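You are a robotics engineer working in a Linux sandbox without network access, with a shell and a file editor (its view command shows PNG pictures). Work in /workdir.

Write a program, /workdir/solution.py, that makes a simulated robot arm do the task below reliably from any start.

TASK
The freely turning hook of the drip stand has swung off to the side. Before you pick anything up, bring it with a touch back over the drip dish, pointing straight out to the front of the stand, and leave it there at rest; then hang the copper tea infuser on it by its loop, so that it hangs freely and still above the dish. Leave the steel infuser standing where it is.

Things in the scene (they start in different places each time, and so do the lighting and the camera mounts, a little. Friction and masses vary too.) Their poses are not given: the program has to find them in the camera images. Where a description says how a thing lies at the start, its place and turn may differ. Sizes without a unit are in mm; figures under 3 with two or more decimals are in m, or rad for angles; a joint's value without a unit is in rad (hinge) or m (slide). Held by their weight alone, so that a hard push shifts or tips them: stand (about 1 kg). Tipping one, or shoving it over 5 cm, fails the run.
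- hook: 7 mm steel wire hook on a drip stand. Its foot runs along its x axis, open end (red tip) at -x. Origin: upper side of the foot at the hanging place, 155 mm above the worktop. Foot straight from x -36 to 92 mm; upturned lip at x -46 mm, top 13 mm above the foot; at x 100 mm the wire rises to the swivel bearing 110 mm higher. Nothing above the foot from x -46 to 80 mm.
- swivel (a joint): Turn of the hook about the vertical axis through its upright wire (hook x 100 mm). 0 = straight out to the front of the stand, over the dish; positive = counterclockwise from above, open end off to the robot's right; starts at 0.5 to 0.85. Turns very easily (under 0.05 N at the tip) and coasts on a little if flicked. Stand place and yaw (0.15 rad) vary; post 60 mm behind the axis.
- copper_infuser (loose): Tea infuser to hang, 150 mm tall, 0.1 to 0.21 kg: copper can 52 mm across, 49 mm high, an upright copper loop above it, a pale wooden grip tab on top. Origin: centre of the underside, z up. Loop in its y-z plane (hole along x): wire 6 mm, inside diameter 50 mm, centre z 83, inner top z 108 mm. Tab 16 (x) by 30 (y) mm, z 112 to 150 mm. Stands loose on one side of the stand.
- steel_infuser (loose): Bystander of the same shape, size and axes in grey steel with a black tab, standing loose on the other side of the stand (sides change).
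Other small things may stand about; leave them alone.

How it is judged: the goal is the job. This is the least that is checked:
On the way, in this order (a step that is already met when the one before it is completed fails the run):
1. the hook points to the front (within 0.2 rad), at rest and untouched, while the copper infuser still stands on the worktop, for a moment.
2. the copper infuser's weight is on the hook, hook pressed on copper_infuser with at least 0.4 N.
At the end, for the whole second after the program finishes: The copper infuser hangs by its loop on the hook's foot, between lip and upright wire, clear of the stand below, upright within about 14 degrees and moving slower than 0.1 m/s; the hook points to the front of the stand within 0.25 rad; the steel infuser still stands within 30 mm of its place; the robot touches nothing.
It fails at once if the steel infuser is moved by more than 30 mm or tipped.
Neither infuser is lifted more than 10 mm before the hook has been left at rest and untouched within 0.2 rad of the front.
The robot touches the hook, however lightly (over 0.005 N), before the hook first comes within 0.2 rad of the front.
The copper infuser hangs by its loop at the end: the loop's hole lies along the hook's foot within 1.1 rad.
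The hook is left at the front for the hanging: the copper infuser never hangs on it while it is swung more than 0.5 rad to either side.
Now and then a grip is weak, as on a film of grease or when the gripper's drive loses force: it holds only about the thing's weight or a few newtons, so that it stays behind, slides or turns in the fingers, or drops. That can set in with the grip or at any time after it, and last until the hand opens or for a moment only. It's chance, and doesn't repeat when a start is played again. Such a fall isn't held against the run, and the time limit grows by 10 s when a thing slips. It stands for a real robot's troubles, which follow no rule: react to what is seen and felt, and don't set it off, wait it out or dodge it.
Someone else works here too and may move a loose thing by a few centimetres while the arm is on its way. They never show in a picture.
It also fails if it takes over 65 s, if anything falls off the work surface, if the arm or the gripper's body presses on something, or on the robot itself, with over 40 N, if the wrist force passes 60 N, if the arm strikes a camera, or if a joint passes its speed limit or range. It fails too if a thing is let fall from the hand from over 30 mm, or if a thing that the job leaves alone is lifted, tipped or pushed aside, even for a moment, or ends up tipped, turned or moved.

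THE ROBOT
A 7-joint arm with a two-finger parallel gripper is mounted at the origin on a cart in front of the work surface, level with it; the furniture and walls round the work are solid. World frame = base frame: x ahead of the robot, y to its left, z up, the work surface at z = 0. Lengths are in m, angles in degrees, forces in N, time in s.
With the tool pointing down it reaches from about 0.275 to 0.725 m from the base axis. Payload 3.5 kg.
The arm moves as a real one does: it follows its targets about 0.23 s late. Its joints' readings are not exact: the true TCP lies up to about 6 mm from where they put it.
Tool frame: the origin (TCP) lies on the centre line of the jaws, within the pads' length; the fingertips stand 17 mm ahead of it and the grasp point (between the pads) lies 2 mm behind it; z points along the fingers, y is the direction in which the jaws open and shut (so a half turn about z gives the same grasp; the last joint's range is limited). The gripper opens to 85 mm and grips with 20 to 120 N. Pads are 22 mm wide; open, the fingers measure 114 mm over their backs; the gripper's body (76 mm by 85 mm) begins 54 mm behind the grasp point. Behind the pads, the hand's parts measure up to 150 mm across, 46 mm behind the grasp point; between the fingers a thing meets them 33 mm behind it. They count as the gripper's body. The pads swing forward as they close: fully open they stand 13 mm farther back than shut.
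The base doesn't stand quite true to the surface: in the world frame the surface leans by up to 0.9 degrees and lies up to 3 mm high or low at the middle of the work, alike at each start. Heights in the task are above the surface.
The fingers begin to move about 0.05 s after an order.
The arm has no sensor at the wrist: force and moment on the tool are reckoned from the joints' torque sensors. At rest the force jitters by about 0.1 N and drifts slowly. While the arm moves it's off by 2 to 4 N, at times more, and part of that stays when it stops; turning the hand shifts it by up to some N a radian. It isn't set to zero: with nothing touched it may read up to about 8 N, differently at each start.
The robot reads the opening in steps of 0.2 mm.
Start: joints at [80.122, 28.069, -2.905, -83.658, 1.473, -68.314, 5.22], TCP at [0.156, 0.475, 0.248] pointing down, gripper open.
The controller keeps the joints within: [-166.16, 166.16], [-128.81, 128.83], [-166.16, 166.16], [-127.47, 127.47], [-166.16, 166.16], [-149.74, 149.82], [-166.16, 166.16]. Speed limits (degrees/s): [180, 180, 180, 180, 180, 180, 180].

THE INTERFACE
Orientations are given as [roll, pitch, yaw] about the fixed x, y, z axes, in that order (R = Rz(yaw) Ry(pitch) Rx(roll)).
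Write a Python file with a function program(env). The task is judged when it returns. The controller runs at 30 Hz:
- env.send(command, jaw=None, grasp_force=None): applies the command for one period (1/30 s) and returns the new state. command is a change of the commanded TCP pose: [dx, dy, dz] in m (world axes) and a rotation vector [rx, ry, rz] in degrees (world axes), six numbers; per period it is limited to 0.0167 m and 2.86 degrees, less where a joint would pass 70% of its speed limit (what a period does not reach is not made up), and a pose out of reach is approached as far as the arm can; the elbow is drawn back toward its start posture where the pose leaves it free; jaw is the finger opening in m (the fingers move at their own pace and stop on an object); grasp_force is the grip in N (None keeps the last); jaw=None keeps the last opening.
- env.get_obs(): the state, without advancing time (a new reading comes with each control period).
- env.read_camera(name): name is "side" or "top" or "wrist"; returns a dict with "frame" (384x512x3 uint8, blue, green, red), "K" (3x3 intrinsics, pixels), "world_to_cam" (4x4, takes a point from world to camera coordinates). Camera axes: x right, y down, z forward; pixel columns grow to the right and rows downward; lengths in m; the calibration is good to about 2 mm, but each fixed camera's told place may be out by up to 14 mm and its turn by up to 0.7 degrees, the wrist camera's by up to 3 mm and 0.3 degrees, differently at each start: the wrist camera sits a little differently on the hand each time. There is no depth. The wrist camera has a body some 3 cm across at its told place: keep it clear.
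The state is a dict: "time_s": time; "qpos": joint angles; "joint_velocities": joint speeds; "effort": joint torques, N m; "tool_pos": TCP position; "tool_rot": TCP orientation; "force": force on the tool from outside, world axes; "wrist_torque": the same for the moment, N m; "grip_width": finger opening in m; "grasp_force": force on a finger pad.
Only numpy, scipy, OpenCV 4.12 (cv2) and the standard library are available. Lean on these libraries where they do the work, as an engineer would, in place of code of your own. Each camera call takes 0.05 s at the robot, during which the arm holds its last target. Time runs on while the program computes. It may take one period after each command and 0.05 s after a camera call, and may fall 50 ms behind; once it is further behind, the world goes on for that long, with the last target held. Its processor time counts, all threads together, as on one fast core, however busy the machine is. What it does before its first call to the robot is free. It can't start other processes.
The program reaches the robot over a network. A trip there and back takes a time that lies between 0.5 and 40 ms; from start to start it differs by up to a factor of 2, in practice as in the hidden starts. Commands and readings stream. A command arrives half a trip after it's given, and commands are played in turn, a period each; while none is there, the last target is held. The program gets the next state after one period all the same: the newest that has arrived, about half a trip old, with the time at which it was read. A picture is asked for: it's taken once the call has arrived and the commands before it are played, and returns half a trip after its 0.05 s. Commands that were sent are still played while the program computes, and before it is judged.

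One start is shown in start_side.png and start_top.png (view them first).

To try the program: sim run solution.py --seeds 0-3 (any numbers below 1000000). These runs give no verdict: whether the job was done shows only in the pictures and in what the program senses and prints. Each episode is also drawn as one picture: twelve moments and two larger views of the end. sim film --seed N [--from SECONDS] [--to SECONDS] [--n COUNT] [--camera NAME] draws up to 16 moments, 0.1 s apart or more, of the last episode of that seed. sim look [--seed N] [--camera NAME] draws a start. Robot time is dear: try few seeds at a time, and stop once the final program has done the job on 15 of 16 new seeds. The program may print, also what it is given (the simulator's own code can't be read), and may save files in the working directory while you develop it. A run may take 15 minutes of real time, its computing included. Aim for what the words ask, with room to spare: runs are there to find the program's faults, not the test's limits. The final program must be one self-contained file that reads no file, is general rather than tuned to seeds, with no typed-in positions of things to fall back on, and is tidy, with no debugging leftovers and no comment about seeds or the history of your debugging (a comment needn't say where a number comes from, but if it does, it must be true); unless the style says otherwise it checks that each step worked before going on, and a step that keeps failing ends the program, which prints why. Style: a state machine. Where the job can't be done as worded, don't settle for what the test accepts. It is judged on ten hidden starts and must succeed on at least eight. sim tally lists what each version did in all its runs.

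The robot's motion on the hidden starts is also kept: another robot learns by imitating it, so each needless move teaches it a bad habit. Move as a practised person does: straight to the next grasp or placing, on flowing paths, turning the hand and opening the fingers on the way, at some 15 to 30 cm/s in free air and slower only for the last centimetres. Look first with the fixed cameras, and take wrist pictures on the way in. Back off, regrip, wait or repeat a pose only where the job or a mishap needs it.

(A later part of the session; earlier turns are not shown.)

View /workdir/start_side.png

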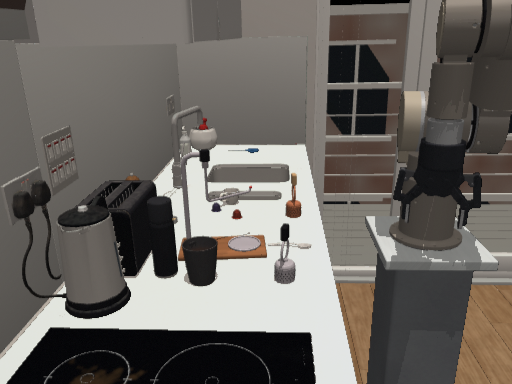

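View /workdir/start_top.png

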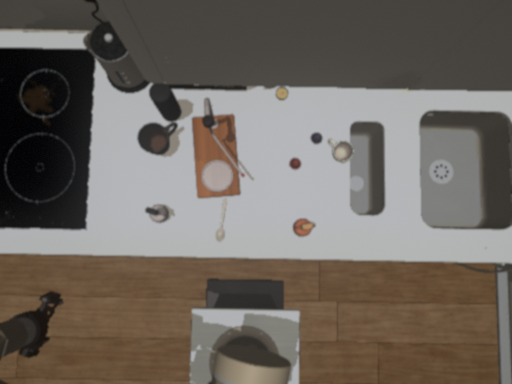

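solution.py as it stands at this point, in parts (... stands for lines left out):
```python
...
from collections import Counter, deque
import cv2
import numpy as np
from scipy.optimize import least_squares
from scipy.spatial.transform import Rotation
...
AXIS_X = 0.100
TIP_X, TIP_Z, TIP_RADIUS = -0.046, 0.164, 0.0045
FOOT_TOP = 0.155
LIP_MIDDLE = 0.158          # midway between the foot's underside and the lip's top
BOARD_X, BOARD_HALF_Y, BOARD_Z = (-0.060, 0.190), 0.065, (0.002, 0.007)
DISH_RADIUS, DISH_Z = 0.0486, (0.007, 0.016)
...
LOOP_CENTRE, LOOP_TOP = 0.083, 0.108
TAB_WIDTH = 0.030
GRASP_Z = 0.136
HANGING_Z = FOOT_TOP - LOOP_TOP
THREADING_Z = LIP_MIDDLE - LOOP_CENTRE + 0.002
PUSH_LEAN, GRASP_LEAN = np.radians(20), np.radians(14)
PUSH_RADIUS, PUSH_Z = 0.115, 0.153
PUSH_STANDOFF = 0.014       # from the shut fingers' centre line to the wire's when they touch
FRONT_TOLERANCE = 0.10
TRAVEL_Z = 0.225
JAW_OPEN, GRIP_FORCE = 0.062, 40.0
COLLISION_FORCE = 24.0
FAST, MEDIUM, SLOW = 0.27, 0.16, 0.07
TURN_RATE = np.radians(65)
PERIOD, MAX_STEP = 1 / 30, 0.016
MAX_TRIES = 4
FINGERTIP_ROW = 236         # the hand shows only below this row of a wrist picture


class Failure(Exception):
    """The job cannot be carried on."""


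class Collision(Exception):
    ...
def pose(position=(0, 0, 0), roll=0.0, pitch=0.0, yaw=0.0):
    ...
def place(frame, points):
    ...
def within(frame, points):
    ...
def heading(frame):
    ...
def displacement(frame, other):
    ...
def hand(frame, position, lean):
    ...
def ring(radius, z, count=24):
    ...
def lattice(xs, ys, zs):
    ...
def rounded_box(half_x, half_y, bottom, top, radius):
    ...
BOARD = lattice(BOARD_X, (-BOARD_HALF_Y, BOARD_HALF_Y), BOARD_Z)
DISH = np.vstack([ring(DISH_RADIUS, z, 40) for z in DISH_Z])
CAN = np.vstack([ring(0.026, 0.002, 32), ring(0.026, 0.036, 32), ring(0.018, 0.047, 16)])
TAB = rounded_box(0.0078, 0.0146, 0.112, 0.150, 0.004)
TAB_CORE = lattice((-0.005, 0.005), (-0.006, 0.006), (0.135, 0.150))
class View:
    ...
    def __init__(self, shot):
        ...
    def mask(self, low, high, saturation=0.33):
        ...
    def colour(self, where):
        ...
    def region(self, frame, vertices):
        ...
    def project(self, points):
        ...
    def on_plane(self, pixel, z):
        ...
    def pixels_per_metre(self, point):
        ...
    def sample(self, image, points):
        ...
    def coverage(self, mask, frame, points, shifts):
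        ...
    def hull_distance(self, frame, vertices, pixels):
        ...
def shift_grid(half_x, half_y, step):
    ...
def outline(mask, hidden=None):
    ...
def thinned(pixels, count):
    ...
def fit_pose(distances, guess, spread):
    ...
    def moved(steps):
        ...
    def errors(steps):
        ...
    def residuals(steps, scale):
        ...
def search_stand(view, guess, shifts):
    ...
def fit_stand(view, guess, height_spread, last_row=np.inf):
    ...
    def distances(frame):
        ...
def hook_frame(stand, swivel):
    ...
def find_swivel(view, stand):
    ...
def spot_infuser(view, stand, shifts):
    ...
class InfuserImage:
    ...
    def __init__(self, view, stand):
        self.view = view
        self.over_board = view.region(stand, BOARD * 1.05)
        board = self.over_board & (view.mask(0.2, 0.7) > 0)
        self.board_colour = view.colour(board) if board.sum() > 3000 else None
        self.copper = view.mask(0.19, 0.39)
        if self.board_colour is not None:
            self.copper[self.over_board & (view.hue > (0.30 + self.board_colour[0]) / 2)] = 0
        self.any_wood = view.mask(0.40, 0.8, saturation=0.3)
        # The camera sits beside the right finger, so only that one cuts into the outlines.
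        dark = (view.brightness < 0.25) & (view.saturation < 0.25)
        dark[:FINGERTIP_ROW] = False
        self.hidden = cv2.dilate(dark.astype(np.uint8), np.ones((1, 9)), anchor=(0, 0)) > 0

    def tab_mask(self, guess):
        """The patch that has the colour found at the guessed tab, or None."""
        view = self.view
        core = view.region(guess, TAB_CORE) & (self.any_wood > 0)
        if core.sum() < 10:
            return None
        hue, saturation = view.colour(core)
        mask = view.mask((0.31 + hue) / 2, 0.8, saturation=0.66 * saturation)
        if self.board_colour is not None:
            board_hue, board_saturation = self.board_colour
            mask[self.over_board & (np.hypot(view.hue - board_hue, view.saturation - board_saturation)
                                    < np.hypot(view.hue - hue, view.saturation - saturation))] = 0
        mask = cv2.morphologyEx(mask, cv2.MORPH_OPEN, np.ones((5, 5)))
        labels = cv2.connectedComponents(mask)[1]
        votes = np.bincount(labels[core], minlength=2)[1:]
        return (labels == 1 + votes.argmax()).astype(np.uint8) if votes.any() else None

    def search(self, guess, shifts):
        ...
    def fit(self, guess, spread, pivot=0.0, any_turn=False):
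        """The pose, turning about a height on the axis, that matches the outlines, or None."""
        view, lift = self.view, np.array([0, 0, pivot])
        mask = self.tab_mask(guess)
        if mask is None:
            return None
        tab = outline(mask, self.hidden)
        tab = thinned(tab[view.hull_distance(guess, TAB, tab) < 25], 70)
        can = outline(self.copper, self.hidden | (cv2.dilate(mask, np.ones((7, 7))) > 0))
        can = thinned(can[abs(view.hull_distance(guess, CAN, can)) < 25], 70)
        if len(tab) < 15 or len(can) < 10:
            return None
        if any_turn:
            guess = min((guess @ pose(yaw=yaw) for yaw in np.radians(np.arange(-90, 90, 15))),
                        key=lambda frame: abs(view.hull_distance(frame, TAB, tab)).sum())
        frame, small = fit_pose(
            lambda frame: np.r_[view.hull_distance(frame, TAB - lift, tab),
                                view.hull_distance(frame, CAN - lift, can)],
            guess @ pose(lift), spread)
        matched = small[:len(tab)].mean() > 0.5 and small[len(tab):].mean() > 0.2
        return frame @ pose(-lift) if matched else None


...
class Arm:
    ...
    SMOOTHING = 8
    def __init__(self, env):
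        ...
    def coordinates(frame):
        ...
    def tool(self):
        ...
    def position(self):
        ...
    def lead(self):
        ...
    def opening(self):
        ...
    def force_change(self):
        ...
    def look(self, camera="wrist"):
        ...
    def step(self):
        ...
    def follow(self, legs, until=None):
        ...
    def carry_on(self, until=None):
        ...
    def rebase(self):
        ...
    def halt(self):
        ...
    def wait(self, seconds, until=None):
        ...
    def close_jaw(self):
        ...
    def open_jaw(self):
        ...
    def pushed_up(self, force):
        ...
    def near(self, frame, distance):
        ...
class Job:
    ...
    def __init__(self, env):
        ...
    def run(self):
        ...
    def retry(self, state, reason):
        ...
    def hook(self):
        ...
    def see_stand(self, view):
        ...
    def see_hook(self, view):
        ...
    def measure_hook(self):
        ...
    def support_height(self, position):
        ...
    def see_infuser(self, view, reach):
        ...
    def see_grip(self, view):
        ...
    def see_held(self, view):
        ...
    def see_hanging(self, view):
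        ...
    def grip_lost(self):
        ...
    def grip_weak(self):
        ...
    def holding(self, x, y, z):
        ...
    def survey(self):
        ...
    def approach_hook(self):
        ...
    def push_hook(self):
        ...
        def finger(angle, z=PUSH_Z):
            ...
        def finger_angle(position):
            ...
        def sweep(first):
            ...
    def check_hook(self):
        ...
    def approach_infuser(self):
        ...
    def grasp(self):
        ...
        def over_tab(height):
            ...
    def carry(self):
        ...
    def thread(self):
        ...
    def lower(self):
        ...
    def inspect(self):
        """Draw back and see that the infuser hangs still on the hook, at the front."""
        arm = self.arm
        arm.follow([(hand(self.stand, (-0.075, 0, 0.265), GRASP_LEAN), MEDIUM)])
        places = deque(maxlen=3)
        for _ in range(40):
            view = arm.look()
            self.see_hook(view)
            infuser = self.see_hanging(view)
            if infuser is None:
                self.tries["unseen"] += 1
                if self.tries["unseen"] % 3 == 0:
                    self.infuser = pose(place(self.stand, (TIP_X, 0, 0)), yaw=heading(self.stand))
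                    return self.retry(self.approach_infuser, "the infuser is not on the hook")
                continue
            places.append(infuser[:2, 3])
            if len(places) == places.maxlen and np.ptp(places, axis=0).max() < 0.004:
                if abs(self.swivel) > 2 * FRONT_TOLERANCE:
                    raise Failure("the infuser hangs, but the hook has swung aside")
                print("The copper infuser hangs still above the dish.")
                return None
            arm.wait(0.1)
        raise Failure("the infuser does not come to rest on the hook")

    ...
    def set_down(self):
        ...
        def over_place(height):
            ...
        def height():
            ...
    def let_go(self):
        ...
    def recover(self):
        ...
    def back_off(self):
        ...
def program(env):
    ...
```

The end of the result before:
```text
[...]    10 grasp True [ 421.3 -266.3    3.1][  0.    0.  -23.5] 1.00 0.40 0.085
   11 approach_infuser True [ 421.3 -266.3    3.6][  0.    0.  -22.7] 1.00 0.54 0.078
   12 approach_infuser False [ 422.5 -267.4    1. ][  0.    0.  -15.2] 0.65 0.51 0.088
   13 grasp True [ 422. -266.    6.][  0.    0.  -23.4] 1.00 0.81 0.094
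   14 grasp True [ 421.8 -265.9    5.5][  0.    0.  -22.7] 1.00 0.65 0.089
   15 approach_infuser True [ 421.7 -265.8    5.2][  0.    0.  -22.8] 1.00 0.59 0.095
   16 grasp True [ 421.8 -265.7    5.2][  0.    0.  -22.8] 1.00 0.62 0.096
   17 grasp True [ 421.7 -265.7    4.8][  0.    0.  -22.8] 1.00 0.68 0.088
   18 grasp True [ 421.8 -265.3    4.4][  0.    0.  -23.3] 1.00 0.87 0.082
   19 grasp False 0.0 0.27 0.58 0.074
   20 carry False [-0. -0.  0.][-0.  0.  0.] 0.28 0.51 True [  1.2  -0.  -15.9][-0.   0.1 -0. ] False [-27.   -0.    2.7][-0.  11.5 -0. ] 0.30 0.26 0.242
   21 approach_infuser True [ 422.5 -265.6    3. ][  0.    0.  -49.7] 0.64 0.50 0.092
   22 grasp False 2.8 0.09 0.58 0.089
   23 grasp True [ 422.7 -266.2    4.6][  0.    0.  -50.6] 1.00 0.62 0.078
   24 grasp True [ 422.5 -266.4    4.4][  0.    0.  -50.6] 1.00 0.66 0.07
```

```bash
cd /workdir; cat > /tmp/hv.py <<'E'
import sys;sys.path.insert(0,'/workdir')
import pickle,glob,time
from solution import *
class E:
    def __init__(s,p): s.p=p
    def get_obs(s): return s.p['obs']
rows=[]
for fn in sys.argv[1:]:
    log,pics=pickle.load(open(fn,'rb'));p=[p for p in pics if p['name']=='wrist'][-1]
    j=Job(E(p));vars(j).update(p['mem']);v=View(p);I=InfuserImage(v,j.stand)
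    g=I.search(j.hook@pose((0,0,HANGING_Z)),shift_grid(.06,.03,.004));m=I.tab_mask(g);print(I.board_colour,v.colour(v.region(g,TAB_CORE)),within(j.hook,g[:3,3]))
    c=v.project(place(g,[0,0,.1])).astype(int)-60
    cm=lambda a:cv2.applyColorMap(np.clip(a*255,0,255).astype(np.uint8),cv2.COLORMAP_TURBO)
    rows.append(np.hstack([cv2.resize(a[c[1]:c[1]+120,c[0]:c[0]+120],None,fx=3,fy=3,interpolation=0) for a in(p['frame'],cm(v.saturation),cm(v.hue*(v.saturation>.2)),np.dstack([v.region(g,TAB_CORE),m,I.copper]).astype(np.uint8)*255)]))
cv2.imwrite('/tmp/a.png',np.vstack(rows))
E
python3 /tmp/hv.py d/run_179921736* old/run_*
```

View /tmp/a.png

```text
(np.float32(0.45325857), np.float32(0.67898965)) (np.float32(0.7246872), np.float32(0.4513356)) [1.10690711e-16 8.57427137e-18 4.70000000e-02]
(np.float32(0.438783), np.float32(0.619322)) (np.float32(0.6543997), np.float32(0.44190407)) [ 0.00017195 -0.00118762  0.047     ]
(np.float32(0.48118764), np.float32(0.62444973)) (np.float32(0.73188895), np.float32(0.3945348)) [ 0.00208155 -0.00191498  0.047     ]
(np.float32(0.47531664), np.float32(0.59338117)) (np.float32(0.5653598), np.float32(0.43140644)) [ 0.00240123 -0.00039256  0.047     ]
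(np.float32(0.4809545), np.float32(0.61577266)) (np.float32(0.56355834), np.float32(0.46103194)) [0.00182851 0.00104928 0.047     ]
```

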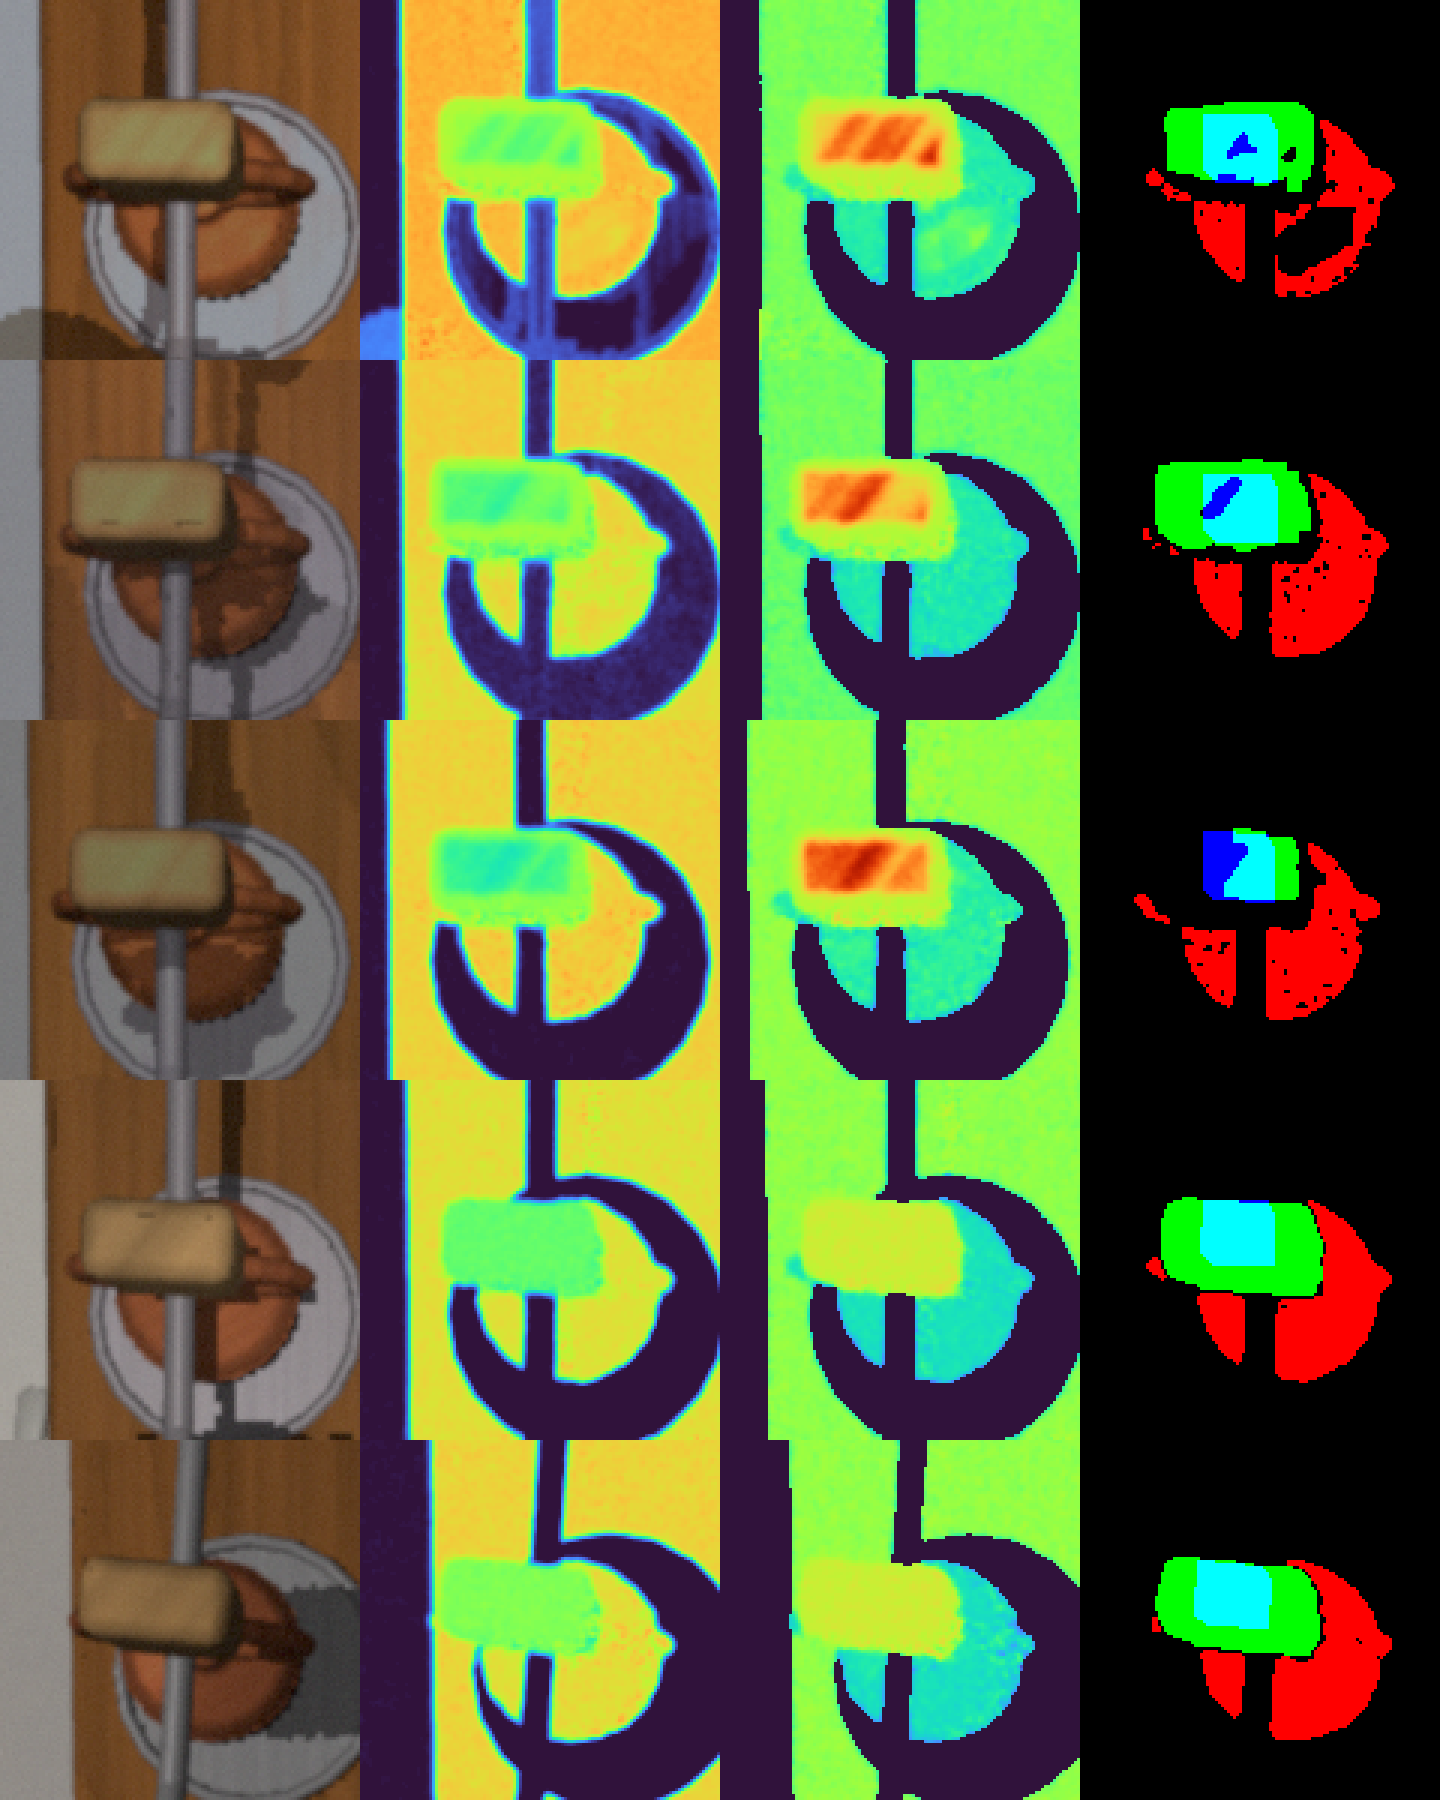

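```bash
cd /workdir; python3 - <<'E'
s=open('solution.py').read()
def rep(a,b):
    global s
    assert a in s,a
    s=s.replace(a,b)
a=s.index("        self.over_board = view.region");b=s.index("        # The camera sits beside")
s=s[:a]+'''        self.warm = view.mask(0.19, 1.4)
        self.over_board = view.region(stand, BOARD * 1.05) & ~view.region(stand, DISH * 0.96)
        board = self.over_board & (self.warm > 0)
        self.board_colour = view.colour(board) if np.count_nonzero(board) > 3000 else None
        if self.board_colour is not None:
            self.warm[board & (view.hue > (COPPER_HUE + self.board_colour[0]) / 2)] = 0
            self.warm = cv2.morphologyEx(self.warm, cv2.MORPH_OPEN, np.ones((3, 3)))
        self.copper = self.warm & (view.hue < 0.42)
        self.any_wood = view.mask(0.41, 1.4, saturation=0.25)
'''+s[b:]
a=s.index("        hue, saturation = view.colour(core)");b=s.index("        mask = cv2.morphologyEx(mask")
s=s[:a]+'''        hue, saturation = view.colour(core)
        hue = min(hue, 0.57)        # overexposure makes the tab's top yellower than its sides
        mask = view.mask((COPPER_HUE + hue) / 2 - 0.01, 1.4, saturation=0.66 * saturation)
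        if self.board_colour is not None:
            board_hue, board_saturation = self.board_colour
            limit = (hue - saturation + board_hue - board_saturation) / 2
            mask[self.over_board & (view.hue - view.saturation < min(limit, 0))] = 0
'''+s[b:]
rep("can = outline(self.copper, self.hidden | (cv2.dilate(mask, np.ones((7, 7))) > 0))\n        can = thinned(can[abs(view.hull_distance(guess, CAN, can)) < 25], 70)",
"""can = outline(self.warm, self.hidden | (cv2.dilate(mask, np.ones((7, 7))) > 0))
        can = can[abs(view.hull_distance(guess, CAN, can)) < 25]
        clear_of_hand = can[:, 1] < FINGERTIP_ROW
        can = thinned(can[clear_of_hand] if clear_of_hand.sum() > 40 else can, 70)""")
rep("FINGERTIP_ROW = 236","COPPER_HUE = 0.33\nFINGERTIP_ROW = 236")
open('solution.py','w').write(s)
E
python3 /tmp/replay.py d/run_* | cut -c1-190; python3 /tmp/hv.py d/run_179921736* old/run_*
```

View /tmp/a.png

```text
d/run_1799217362706.pkl
   6 approach_infuser True [ 493.3 -153.9    0.3][  0.    0.  -24.6] 1.00 0.62 0.092
   7 grasp True [ 493.4 -155.     4. ][  0.    0.  -22.9] 0.94 0.79 0.092
   8 grasp True [ 493.  -155.1    2.5][  0.    0.  -23.8] 1.00 0.75 0.098
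   9 grasp True [ 493.  -155.1    2.5][  0.    0.  -23.2] 0.91 0.97 0.116
   10 grasp True -1.5 1.00 0.84 0.086
   11 carry True [ 2.1 -0.  -0.1][-0.  -0.8  0. ] 1.00 0.80 True [ 2.1 -0.  -0. ][-0.  -0.8  0. ] True [ 2.4 -0.  -0.5][-0. -1.  0.] 1.00 0.68 0.21
   12 thread True [ 2.7 -0.   0.5][-0. -1. -0.] 1.00 0.84 True [2.7 0.  0.6][-0. -1.  0.] True [2.5 0.  0.2][ 0.  -0.9  0. ] 1.00 0.69 0.177
   13 thread True [ 1.8  0.  -0.3][ 0.  -0.8 -0. ] 1.00 0.53 True [ 1.9 -0.  -0.2][ 0.  -0.8 -0. ] False [-27.    0.    2.7][-0.  11.5 -0. ] 0.80 0.12 0.26
   14 lower True [ 0.2 -0.  -0.7][-0.  -0.1 -0. ] 1.00 0.71 True [ 0.1 -0.  -0.6][-0.  -0.1 -0. ] True [-3.1 -0.  -1. ][-0.   1.2 -0. ] 0.94 0.40 0.229
   15 inspect True [ 2.8 -0.5 53.8][-0.1 -1.1 -0.5] 1.00 0.63 0.198
   16 inspect True [ 2.8 -0.7 53.6][-0.2 -1.1  0.1] 1.00 0.66 0.15
   17 inspect True [ 3.  -0.3 52.9][-0.  -1.  -0.1] 1.00 0.64 0.149
d/run_1799217364560.pkl
   6 approach_infuser True [ 447.8 -219.2   -2.4][ 0.   0.  21.8] 0.89 0.81 0.1
   7 grasp True [ 447.7 -218.9    2.2][ 0.   0.  19.8] 0.93 0.76 0.086
   8 grasp True [ 447.7 -218.6    0.9][ 0.   0.  19.8] 1.00 0.59 0.098
   9 grasp True [ 447.4 -218.4   -0.2][ 0.   0.  20.7] 0.98 0.81 0.077
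   10 grasp True 2.0 1.00 0.89 0.072
   11 carry True [-0.1  0.  -0.3][-0.   0.1 -0. ] 1.00 0.89 True [-0.1 -0.  -0.2][-0.   0.1  0. ] True [ 0.  -0.  -0.4][-0.   0.1 -0. ] 1.00 0.84 0.228
   12 thread True [-0.   0.  -0.7][ 0.  0. -0.] 1.00 0.91 True [-0.   0.  -0.7][0. 0. 0.] True [ 0.   0.  -0.7][-0.  0.  0.] 1.00 0.84 0.226
   13 thread True [-0.4 -0.   0.4][ 0.   0.3 -0. ] 1.00 0.76 True [-0.4 -0.   0.4][ 0.   0.3 -0. ] False [-27.    0.    2.7][-0.  11.5  0. ] 1.00 0.17 0.222
   14 lower True [-0.   0.  -0.5][ 0.   0.1 -0. ] 1.00 0.76 True [-0.   0.  -0.4][ 0.   0.1 -0. ] True [-1.   0.  -0.6][0.  0.5 0. ] 1.00 0.48 0.225
   15 inspect True [ 3.5 -1.2 49.2][-0.9 -0.8  1.7] 1.00 0.72 0.149
   16 inspect True [ 3.1 -1.  50. ][-0.7 -0.7  0.9] 0.96 0.68 0.146
   17 inspect True [ 3.3 -1.4 50.3][-0.9 -0.9  0.9] 1.00 0.73 0.161
d/run_1799217369250.pkl
   6 approach_infuser True [494.  212.4   1.1][ 0.   0.  -4.7] 0.98 0.85 0.092
   7 grasp True [494.3 211.6   4. ][ 0.   0.  -4.7] 1.00 0.82 0.093
   8 grasp True [494.2 211.5   3.5][ 0.  0. -5.] 1.00 0.77 0.075
   9 grasp True [494.1 211.5   2.6][ 0.  0. -5.] 1.00 1.00 0.073
   10 grasp True -1.8 1.00 0.93 0.066
   11 carry True [2.1 0.  1.6][ 0.  -0.5 -0. ] 0.99 0.96 True [2.1 0.  1.7][ 0.  -0.5 -0. ] True [2.  0.  1.2][ 0.  -0.6  0. ] 1.00 0.42 0.218
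   12 thread True [2.6 0.  0.9][ 0.  -0.9 -0. ] 1.00 0.97 True [ 2.6 -0.   1. ][ 0.  -0.9 -0. ] True [ 2.3 -0.   0.4][ 0.  -0.8 -0. ] 1.00 0.41 0.215
   13 thread True [ 2.7 -0.   0.1][-0.  -1.1  0. ] 1.00 0.55 True [2.6 0.  0.1][-0.  -1.1 -0. ] False [-27.    0.    2.7][ 0.  11.5  0. ] 0.82 0.13 0.189
   14 lower True [ 3.   0.  -0.4][ 0.  -1.3 -0. ] 1.00 0.58 True [ 3.  -0.  -0.3][ 0.  -1.3 -0. ] False [-27.    0.    2.7][ 0.  11.5 -0. ] 0.95 0.22 0.261
   15 inspect True [ 1.7 -2.4 50.6][-1.4  0.1  1.2] 0.98 0.71 0.205
   16 inspect True [ 2.9 -1.2 51.2][-0.6 -0.6  0.6] 1.00 0.63 0.148
   17 inspect True [ 5.4  0.7 51.2][ 0.3 -1.8  0.7] 1.00 0.63 0.142
d/run_1799217384307.pkl
   6 approach_infuser True [481.7 110.2  -0.6][ 0.  0. -5.] 0.71 0.89 0.073
   7 grasp True [481.8 109.5   3. ][  0.    0.  -12.1] 0.99 0.81 0.103
   8 grasp True [481.8 109.6   2.4][  0.    0.  -11.8] 1.00 0.76 0.094
   9 grasp True [481.6 109.7   1.5][  0.    0.  -12.2] 1.00 0.98 0.093
   10 grasp True 0.4 1.00 0.97 0.092
   11 carry True [  0.    0.  -18.6][ 0. -0.  0.] 1.00 1.00 True [  0.    0.  -18.5][ 0. -0.  0.] True [  0.1   0.  -18.8][ 0.  -0.1 -0. ] 1.00 1.00 0.206
d/run_1799217485177.pkl
   6 approach_infuser True [545.8 332.2  -1.4][  0.    0.  -15.1] 0.59 0.80 0.091
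   7 approach_infuser True [545.5 329.4   1. ][  0.    0.  -15.6] 1.00 0.75 0.072
   8 approach_infuser True [545.5 329.3   1.2][  0.    0.  -15.9] 1.00 0.75 0.073
   9 grasp True [546.9 328.9   1.5][  0.    0.  -16.3] 1.00 0.91 0.07
   10 approach_infuser True [546.9 328.9   1.5][  0.    0.  -16.2] 1.00 0.83 0.093
   11 approach_infuser True [547.  329.7   0.9][  0.    0.  -17.9] 1.00 0.90 0.102
   12 grasp True [546.9 329.    1.6][  0.    0.  -16.6] 1.00 0.90 0.091
   13 approach_infuser True [546.8 329.    1.4][  0.    0.  -16.3] 1.00 0.87 0.083
   14 approach_infuser True [547.  329.6   1.1][  0.    0.  -16.6] 0.99 0.92 0.108
   15 grasp True [547.  329.1   1.6][  0.    0.  -16.7] 1.00 0.82 0.087
   16 approach_infuser True [546.9 329.    1.4][  0.    0.  -16.4] 1.00 0.83 0.09
   17 approach_infuser True [547.1 329.7   1. ][  0.    0.  -16.5] 1.00 0.90 0.092
   18 grasp True [547.3 329.5   1.6][  0.    0.  -17.5] 0.94 1.00 0.108
d/run_1799217561790.pkl
   6 approach_infuser True [ 421.4 -267.7    1.1][  0.    0.  -32.6] 0.64 0.93 0.081
   7 grasp True [ 421.8 -266.7    4.5][  0.   0. -23.] 0.97 0.86 0.074
   8 approach_infuser True [ 421.8 -266.6    4.3][  0.    0.  -23.3] 1.00 0.86 0.07
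   9 grasp True [ 421.8 -266.5    4.5][  0.    0.  -23.3] 1.00 0.80 0.075
   10 grasp True [ 421.4 -266.3    3.3][  0.    0.  -23.5] 1.00 0.66 0.068
   11 approach_infuser True [ 421.4 -266.3    4.1][  0.    0.  -22.7] 1.00 0.63 0.075
   12 approach_infuser True [ 421.6 -265.5    3.4][  0.    0.  -22.4] 1.00 0.54 0.074
   13 grasp True [ 422.1 -266.1    6.5][  0.    0.  -23.1] 1.00 0.77 0.091
   14 grasp True [ 422.  -266.1    6.2][  0.    0.  -22.4] 0.97 0.77 0.081
   15 approach_infuser True [ 421.9 -266.     6.1][  0.    0.  -22.6] 1.00 0.76 0.064
   16 grasp True [ 421.9 -265.9    6.1][  0.    0.  -22.6] 1.00 0.76 0.064
   17 grasp True [ 421.8 -265.7    5.2][  0.    0.  -22.6] 1.00 0.72 0.075
   18 grasp True [ 422.  -265.5    5. ][  0.    0.  -22.9] 1.00 0.80 0.093
   19 grasp False 0.0 0.16 0.90 0.089
   20 carry False [-0. -0.  0.][-0.  0.  0.] 0.21 0.90 True [  1.6  -0.  -14.9][-0.  0. -0.] False [-27.   -0.    2.7][-0.  11.5 -0. ] 0.41 0.50 0.243
   21 approach_infuser True [ 422.9 -265.7    3.9][  0.    0.  -48.7] 0.62 0.76 0.088
   22 grasp False 2.8 0.17 0.80 0.077
   23 grasp True [ 423.  -266.3    5.3][  0.    0.  -50.7] 1.00 0.73 0.074
   24 grasp True [ 422.7 -266.4    4.9][  0.    0.  -50.6] 1.00 0.72 0.086
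(np.float32(0.4538001), np.float32(0.680965)) (np.float32(0.7244501), np.float32(0.4513356)) [ 0.00107424 -0.00091978  0.047     ]
(np.float32(0.43962497), np.float32(0.62459767)) (np.float32(0.66204965), np.float32(0.44041836)) [ 0.00085084 -0.00122405  0.047     ]
(np.float32(0.48197782), np.float32(0.6247599)) (np.float32(0.75091267), np.float32(0.38687903)) [1.99826504e-03 8.32876984e-05 4.70000000e-02]
(np.float32(0.47560266), np.float32(0.5950354)) (np.float32(0.5653598), np.float32(0.43140644)) [ 0.00240123 -0.00039256  0.047     ]
(np.float32(0.4814898), np.float32(0.61778545)) (np.float32(0.56355834), np.float32(0.46103194)) [0.00182851 0.00104928 0.047     ]
```

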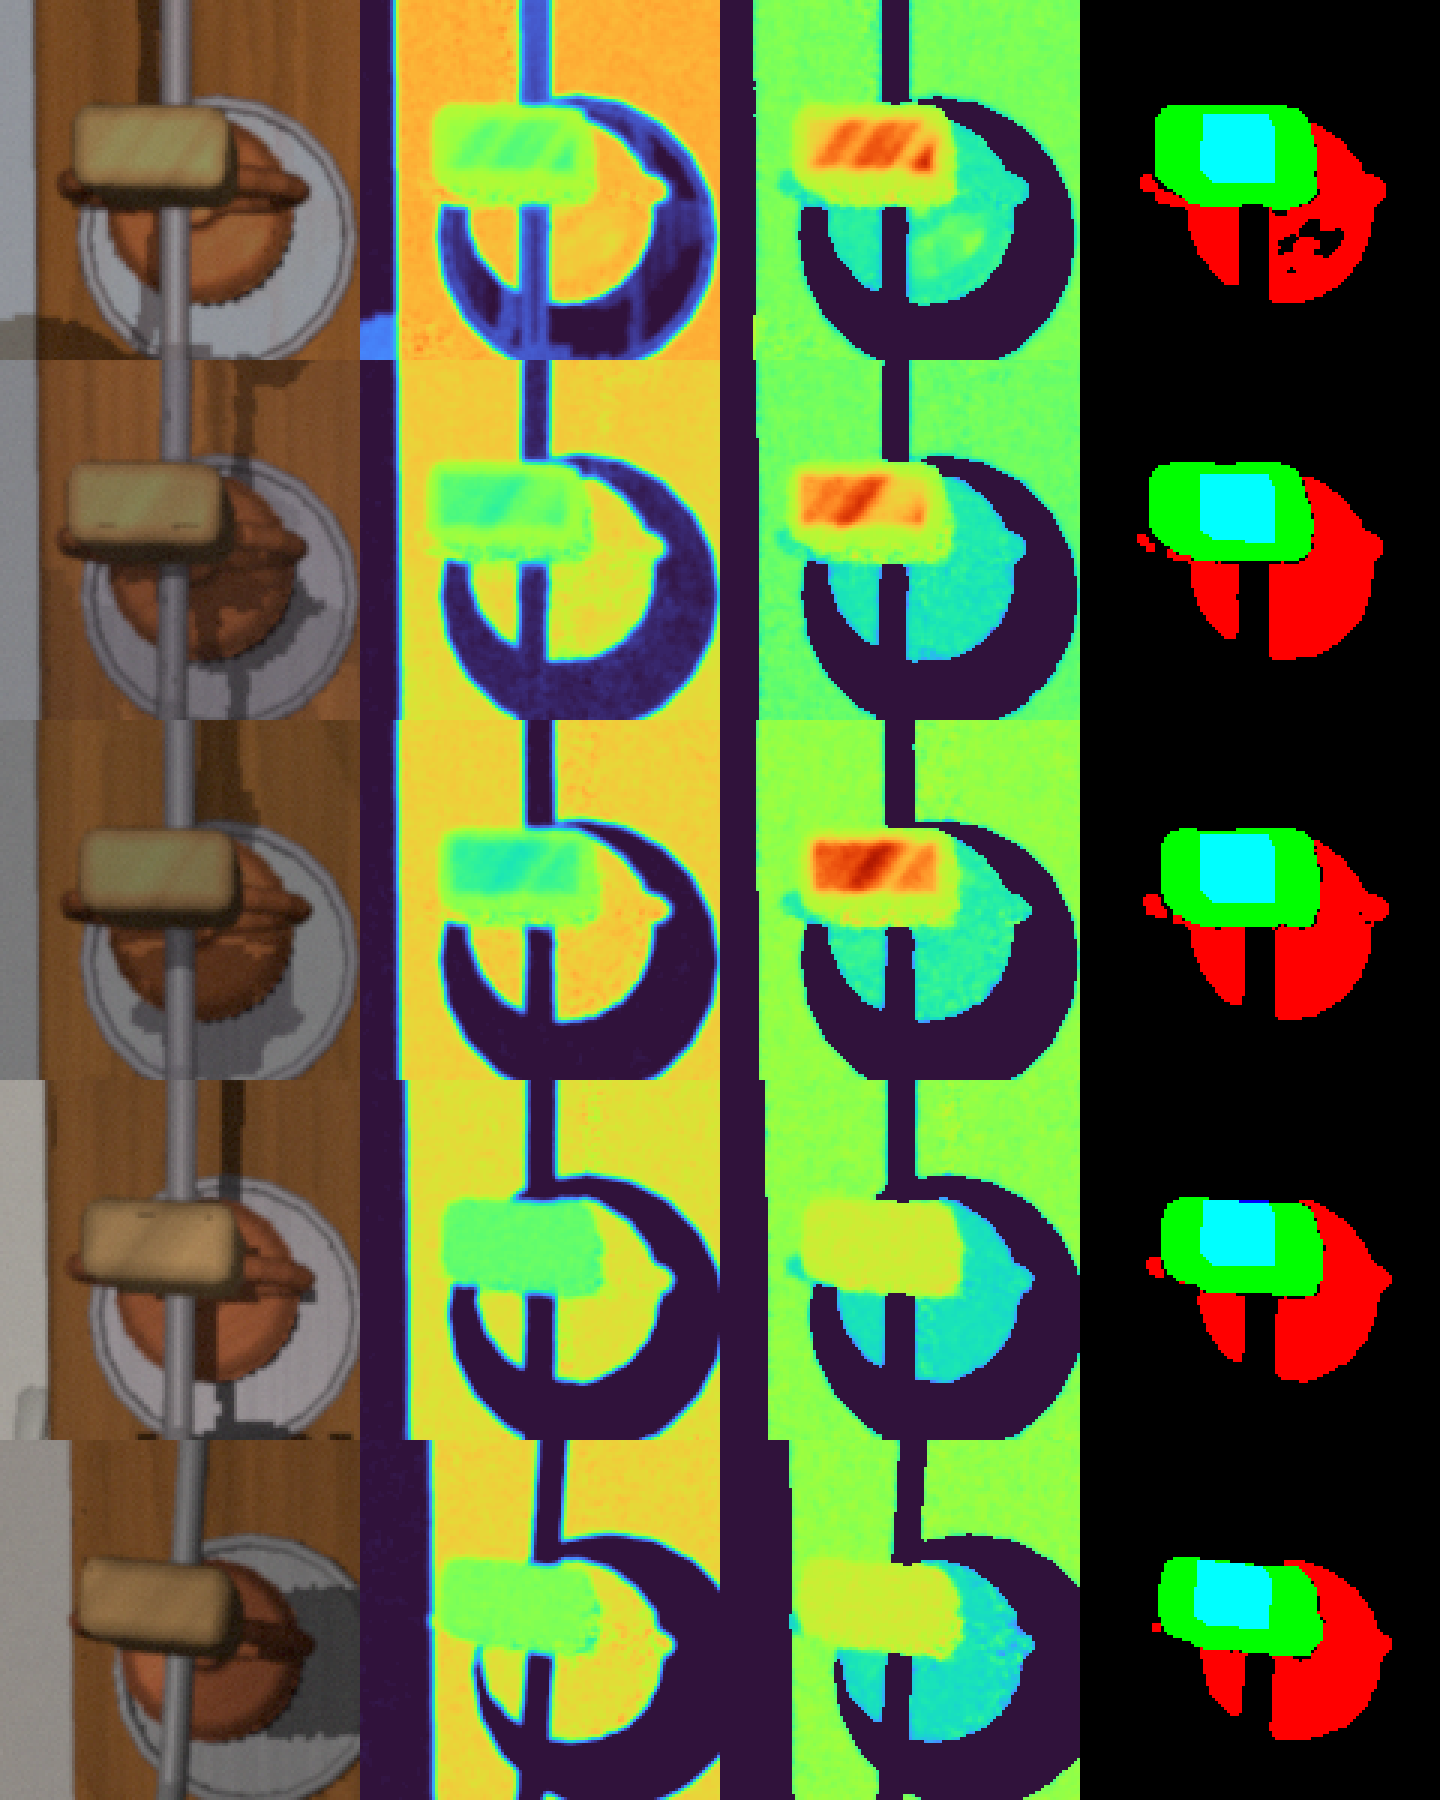

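```bash
cd /workdir; python3 - <<'E'
s=open('solution.py').read()
s=s.replace("places.append(infuser[:2, 3])","places.append(place(infuser, (0, 0, 0.03))[:2])")
open('solution.py','w').write(s)
E
mv d/run_* old/; cat solution.py dbg_tail.py > dbg.py; sim run dbg.py --seeds 7-12 | cut -c1-170
```

```text
seed 7: ran (16.21 s, 0.07 s of it while the program computed)
  peaks (forces smoothed over 0.04 s; joint_speed as a share of its limit): {'wrist_N': 19.85, 'joint_speed': 0.23}
  printed:
     0.00 survey           sw None st  inf [480. 108.   0.][0. 0. 0.] held None w 85.3
     2.48 approach_hook    sw 0.597 st [560.3 -34.8   1.2][ 0.   0.  -4.8] inf  held None w 0.0
     5.86 push_hook        sw 0.597 st [559.3 -35.2   1.8][ 0.   0.  -4.8] inf  held None w 0.0
     6.96 check_hook       sw -0.017 st [560.4 -34.5   0.6][ 0.   0.  -4.9] inf  held None w 0.0
     7.38 approach_infuser sw -0.017 st  inf [481.6 110.   -0.3][ 0.   0.  -5.5] held None w 45.6
     9.22 grasp            sw -0.017 st  inf [481.6 109.7   1.3][  0.    0.  -11.8] held [ -0.9   0.5 136.9][-179.9  -14.4    0.2] w 29.4
    10.78 carry            sw -0.017 st  inf  held [ -1.    0.5 136.9][-179.9  -14.3    0.2] w 29.4
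    11.74 thread           sw -0.019 st [559.5 -34.2   1.7][ 0.   0.  -4.8] inf  held [ -1.1   0.5 136.3][-179.9  -14.4    0.2] w 29.4
    13.14 lower            sw -0.019 st  inf  held [ -1.    0.5 136.5][-179.9  -14.5    0.2] w 54.9
    The copper infuser hangs still above the dish.
    14.78 inspect          sw -0.024 st  inf  held [ -1.    0.5 136.5][-179.9  -14.5    0.2] w 61.9
    d/run_1799217991543.pkl
seed 8: ran (18.07 s, 0.05 s of it while the program computed)
  peaks (forces smoothed over 0.04 s; joint_speed as a share of its limit): {'wrist_N': 9.9, 'joint_speed': 0.4}; upsets: ['stand was moved 16 mm at 4.3 s']
  printed:
     0.00 survey           sw None st  inf [ 416. -268.    0.][0. 0. 0.] held None w 85.3
     2.48 approach_hook    sw 0.797 st [551.9 -17.6   0.4][0.  0.  4.4] inf  held None w 0.0
     6.56 push_hook        sw 0.797 st [559.2  -3.2   2.1][0.  0.  4.5] inf  held None w 0.0
     7.56 check_hook       sw -0.019 st [560.4  -3.4   1. ][0.  0.  4.5] inf  held None w 0.0
     8.47 approach_infuser sw -0.019 st  inf [ 421.4 -267.7    1.1][  0.    0.  -32.6] held None w 61.9
    10.58 grasp            sw -0.019 st  inf [ 421.9 -266.     5.4][  0.    0.  -22.2] held [ -0.8   0.2 136. ][180.  -13.9   0.1] w 29.2
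    12.72 carry            sw -0.019 st  inf  held [ -0.9   0.2 135.9][180.  -13.8   0.1] w 29.2
    13.67 thread           sw -0.016 st [560.   -2.6   1.3][0.  0.  4.5] inf  held [ -0.8   0.2 136.3][180.  -14.    0.1] w 29.2
    15.03 lower            sw -0.016 st  inf  held [ -0.7   0.2 136.6][180.  -14.    0.1] w 54.9
    The copper infuser hangs still above the dish.
    16.68 inspect          sw -0.022 st  inf  held [ -0.7   0.2 136.6][180.  -14.    0.1] w 61.9
    d/run_1799218002638.pkl
seed 9: ran (18.02 s)
  peaks (forces smoothed over 0.04 s; joint_speed as a share of its limit): {'wrist_N': 12.2, 'joint_speed': 0.26}; upsets: ['stand was moved 22 mm at 3.8 s']
  printed:
     0.00 survey           sw None st  inf [560. 340.   0.][0. 0. 0.] held None w 85.3
     2.15 approach_hook    sw 0.746 st [539.8  76.    0.1][0.  0.  4.4] inf  held None w 0.0
     6.09 push_hook        sw 0.746 st [532.6  55.5   0.8][0.  0.  4.5] inf  held None w 0.0
     7.19 check_hook       sw -0.008 st [532.9  56.2   0.7][0.  0.  4.5] inf  held None w 0.0
     8.24 approach_infuser sw -0.008 st  inf [545.8 332.2  -1.4][  0.    0.  -15.1] held None w 61.9
    10.14 grasp            sw -0.008 st  inf [544.2 328.8  -0.2][  0.    0.  -16.2] held [  0.6   0.4 135.6][179.9 -13.6  -0.7] w 29.4
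    12.48 carry            sw -0.008 st  inf  held [  0.7   0.4 136.4][179.9 -13.5  -0.7] w 29.4
    13.43 thread           sw -0.009 st [532.2  55.4   1.3][0.  0.  4.6] inf  held [  0.7   0.4 136.6][179.9 -13.7  -0.7] w 29.4
    15.00 lower            sw -0.009 st  inf  held [  0.7   0.4 136.1][179.9 -13.6  -0.7] w 54.9
    The copper infuser hangs still above the dish.
    16.67 inspect          sw -0.002 st  inf  held [  0.7   0.4 136.1][179.9 -13.6  -0.7] w 61.9
    d/run_1799218012784.pkl
seed 10: ran (17.34 s, 0.05 s of it while the program computed)
  peaks (forces smoothed over 0.04 s; joint_speed as a share of its limit): {'wrist_N': 15.11, 'joint_speed': 0.38}
  printed:
     0.00 survey           sw None st  inf [ 536. -212.    0.][0. 0. 0.] held None w 85.3
     2.22 approach_hook    sw 0.671 st [474.7  -2.9  -0.8][ 0.   0.  -6.2] inf  held None w 0.0
     5.86 push_hook        sw 0.671 st [474.5  -4.5  -0.9][ 0.   0.  -6.3] inf  held None w 0.0
     6.86 check_hook       sw -0.032 st [475.6  -3.4  -1.5][ 0.   0.  -6.1] inf  held None w 0.0
     7.71 approach_infuser sw -0.032 st  inf [ 543.6 -218.3   -2.2][ 0.   0.  -5.1] held None w 61.9
     9.52 grasp            sw -0.032 st  inf [ 543.1 -218.5    1.6][ 0.   0.  -5.2] held [ -0.7  -0.5 136.3][180.  -14.2   0.4] w 29.4
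    11.82 carry            sw -0.032 st  inf  held [ -0.6  -0.5 136.4][180.  -14.    0.4] w 29.4
    12.77 thread           sw -0.03 st [474.4  -3.   -0.5][ 0.   0.  -6.2] inf  held [ -0.6  -0.5 136.3][180.  -14.1   0.4] w 29.4
    14.27 lower            sw -0.03 st  inf  held [ -0.6  -0.5 136.4][180.  -14.3   0.4] w 54.9
    The copper infuser hangs still above the dish.
    15.94 inspect          sw -0.035 st  inf  held [ -0.6  -0.5 136.4][180.  -14.3   0.4] w 61.9
    d/run_1799217984889.pkl
seed 11: ran (16.62 s, 0.11 s of it while the program computed)
  peaks (forces smoothed over 0.04 s; joint_speed as a share of its limit): {'wrist_N': 10.41, 'joint_speed': 0.61}
  printed:
     0.00 survey           sw None st  inf [ 392. -164.    0.][0. 0. 0.] held None w 85.3
     2.48 approach_hook    sw 0.535 st [515.5 -53.9  -0.9][ 0.   0.  -8.8] inf  held None w 0.0
     5.92 push_hook        sw 0.535 st [513.5 -50.   -1.2][ 0.   0.  -8.5] inf  held None w 0.0
     6.92 check_hook       sw -0.011 st [513.2 -51.1  -0.2][ 0.   0.  -8.4] inf  held None w 0.0
     7.34 approach_infuser sw -0.011 st  inf [ 408.8 -171.4   -2. ][ 0.  0. 22.] held None w 45.6
     9.38 grasp            sw -0.011 st  inf [ 411.  -169.8    0.6][ 0.   0.  21.5] held [  0.1   1.7 136.6][179.9 -14.5  -0.6] w 29.4
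    11.05 carry            sw -0.011 st  inf  held [ -0.1   1.7 136.1][179.9 -14.4  -0.6] w 29.4
    12.03 thread           sw -0.01 st [513.6 -49.5   0.2][ 0.   0.  -8.5] inf  held [  0.2   1.7 136.1][179.9 -14.5  -0.6] w 29.4
    13.51 lower            sw -0.01 st  inf  held [  0.2   1.7 136.6][179.9 -14.6  -0.6] w 54.9
    The copper infuser hangs still above the dish.
    15.22 inspect          sw -0.017 st  inf  held [  0.2   1.7 136.6][179.9 -14.6  -0.6] w 61.9
    d/run_1799218113509.pkl
seed 12: ran (16.43 s)
  peaks (forces smoothed over 0.04 s; joint_speed as a share of its limit): {'wrist_N': 6.84, 'joint_speed': 0.28}
  printed:
     0.00 survey           sw None st  inf [ 552. -116.    0.][0. 0. 0.] held None w 85.3
     2.08 approach_hook    sw 0.518 st [541.5  94.5   1.5][0.  0.  6.3] inf  held None w 0.0
     5.36 push_hook        sw 0.518 st [541.3  93.7   2.7][0.  0.  6.2] inf  held None w 0.0
     6.36 check_hook       sw -0.007 st [541.9  94.5   2. ][0.  0.  6.2] inf  held None w 0.0
     7.04 approach_infuser sw -0.007 st  inf [ 552.5 -126.8    2.1][ 0.   0.  15.4] held None w 61.9
     8.92 grasp            sw -0.007 st  inf [ 552.1 -126.7    4.2][ 0.   0.  14.3] held [ -0.2   0.8 136.7][180.  -14.1  -0.2] w 29.2
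    10.96 carry            sw -0.007 st  inf  held [ -0.3   0.8 136.4][180.  -14.6  -0.2] w 29.5
    11.91 thread           sw -0.007 st [541.3  94.3   2.8][0.  0.  6.2] inf  held [ -0.2   0.8 137.9][180.  -14.4  -0.2] w 29.5
    13.44 lower            sw -0.007 st  inf  held [ -0.    0.8 137.2][180.  -14.8  -0.2] w 55.1
    The copper infuser hangs still above the dish.
    15.08 inspect          sw -0.014 st  inf  held [ -0.    0.8 137.2][180.  -14.8  -0.2] w 61.9
    d/run_1799218098584.pkl
seed 7 drawn, picture: /workdir/pics/film_21_7.png
seed 8 drawn, picture: /workdir/pics/film_21_8.png
seed 9 drawn, picture: /workdir/pics/film_21_9.png
seed 10 drawn, picture: /workdir/pics/film_21_10.png
seed 11 drawn, picture: /workdir/pics/film_21_11.png
seed 12 drawn, picture: /workdir/pics/film_21_12.png
6 run
```

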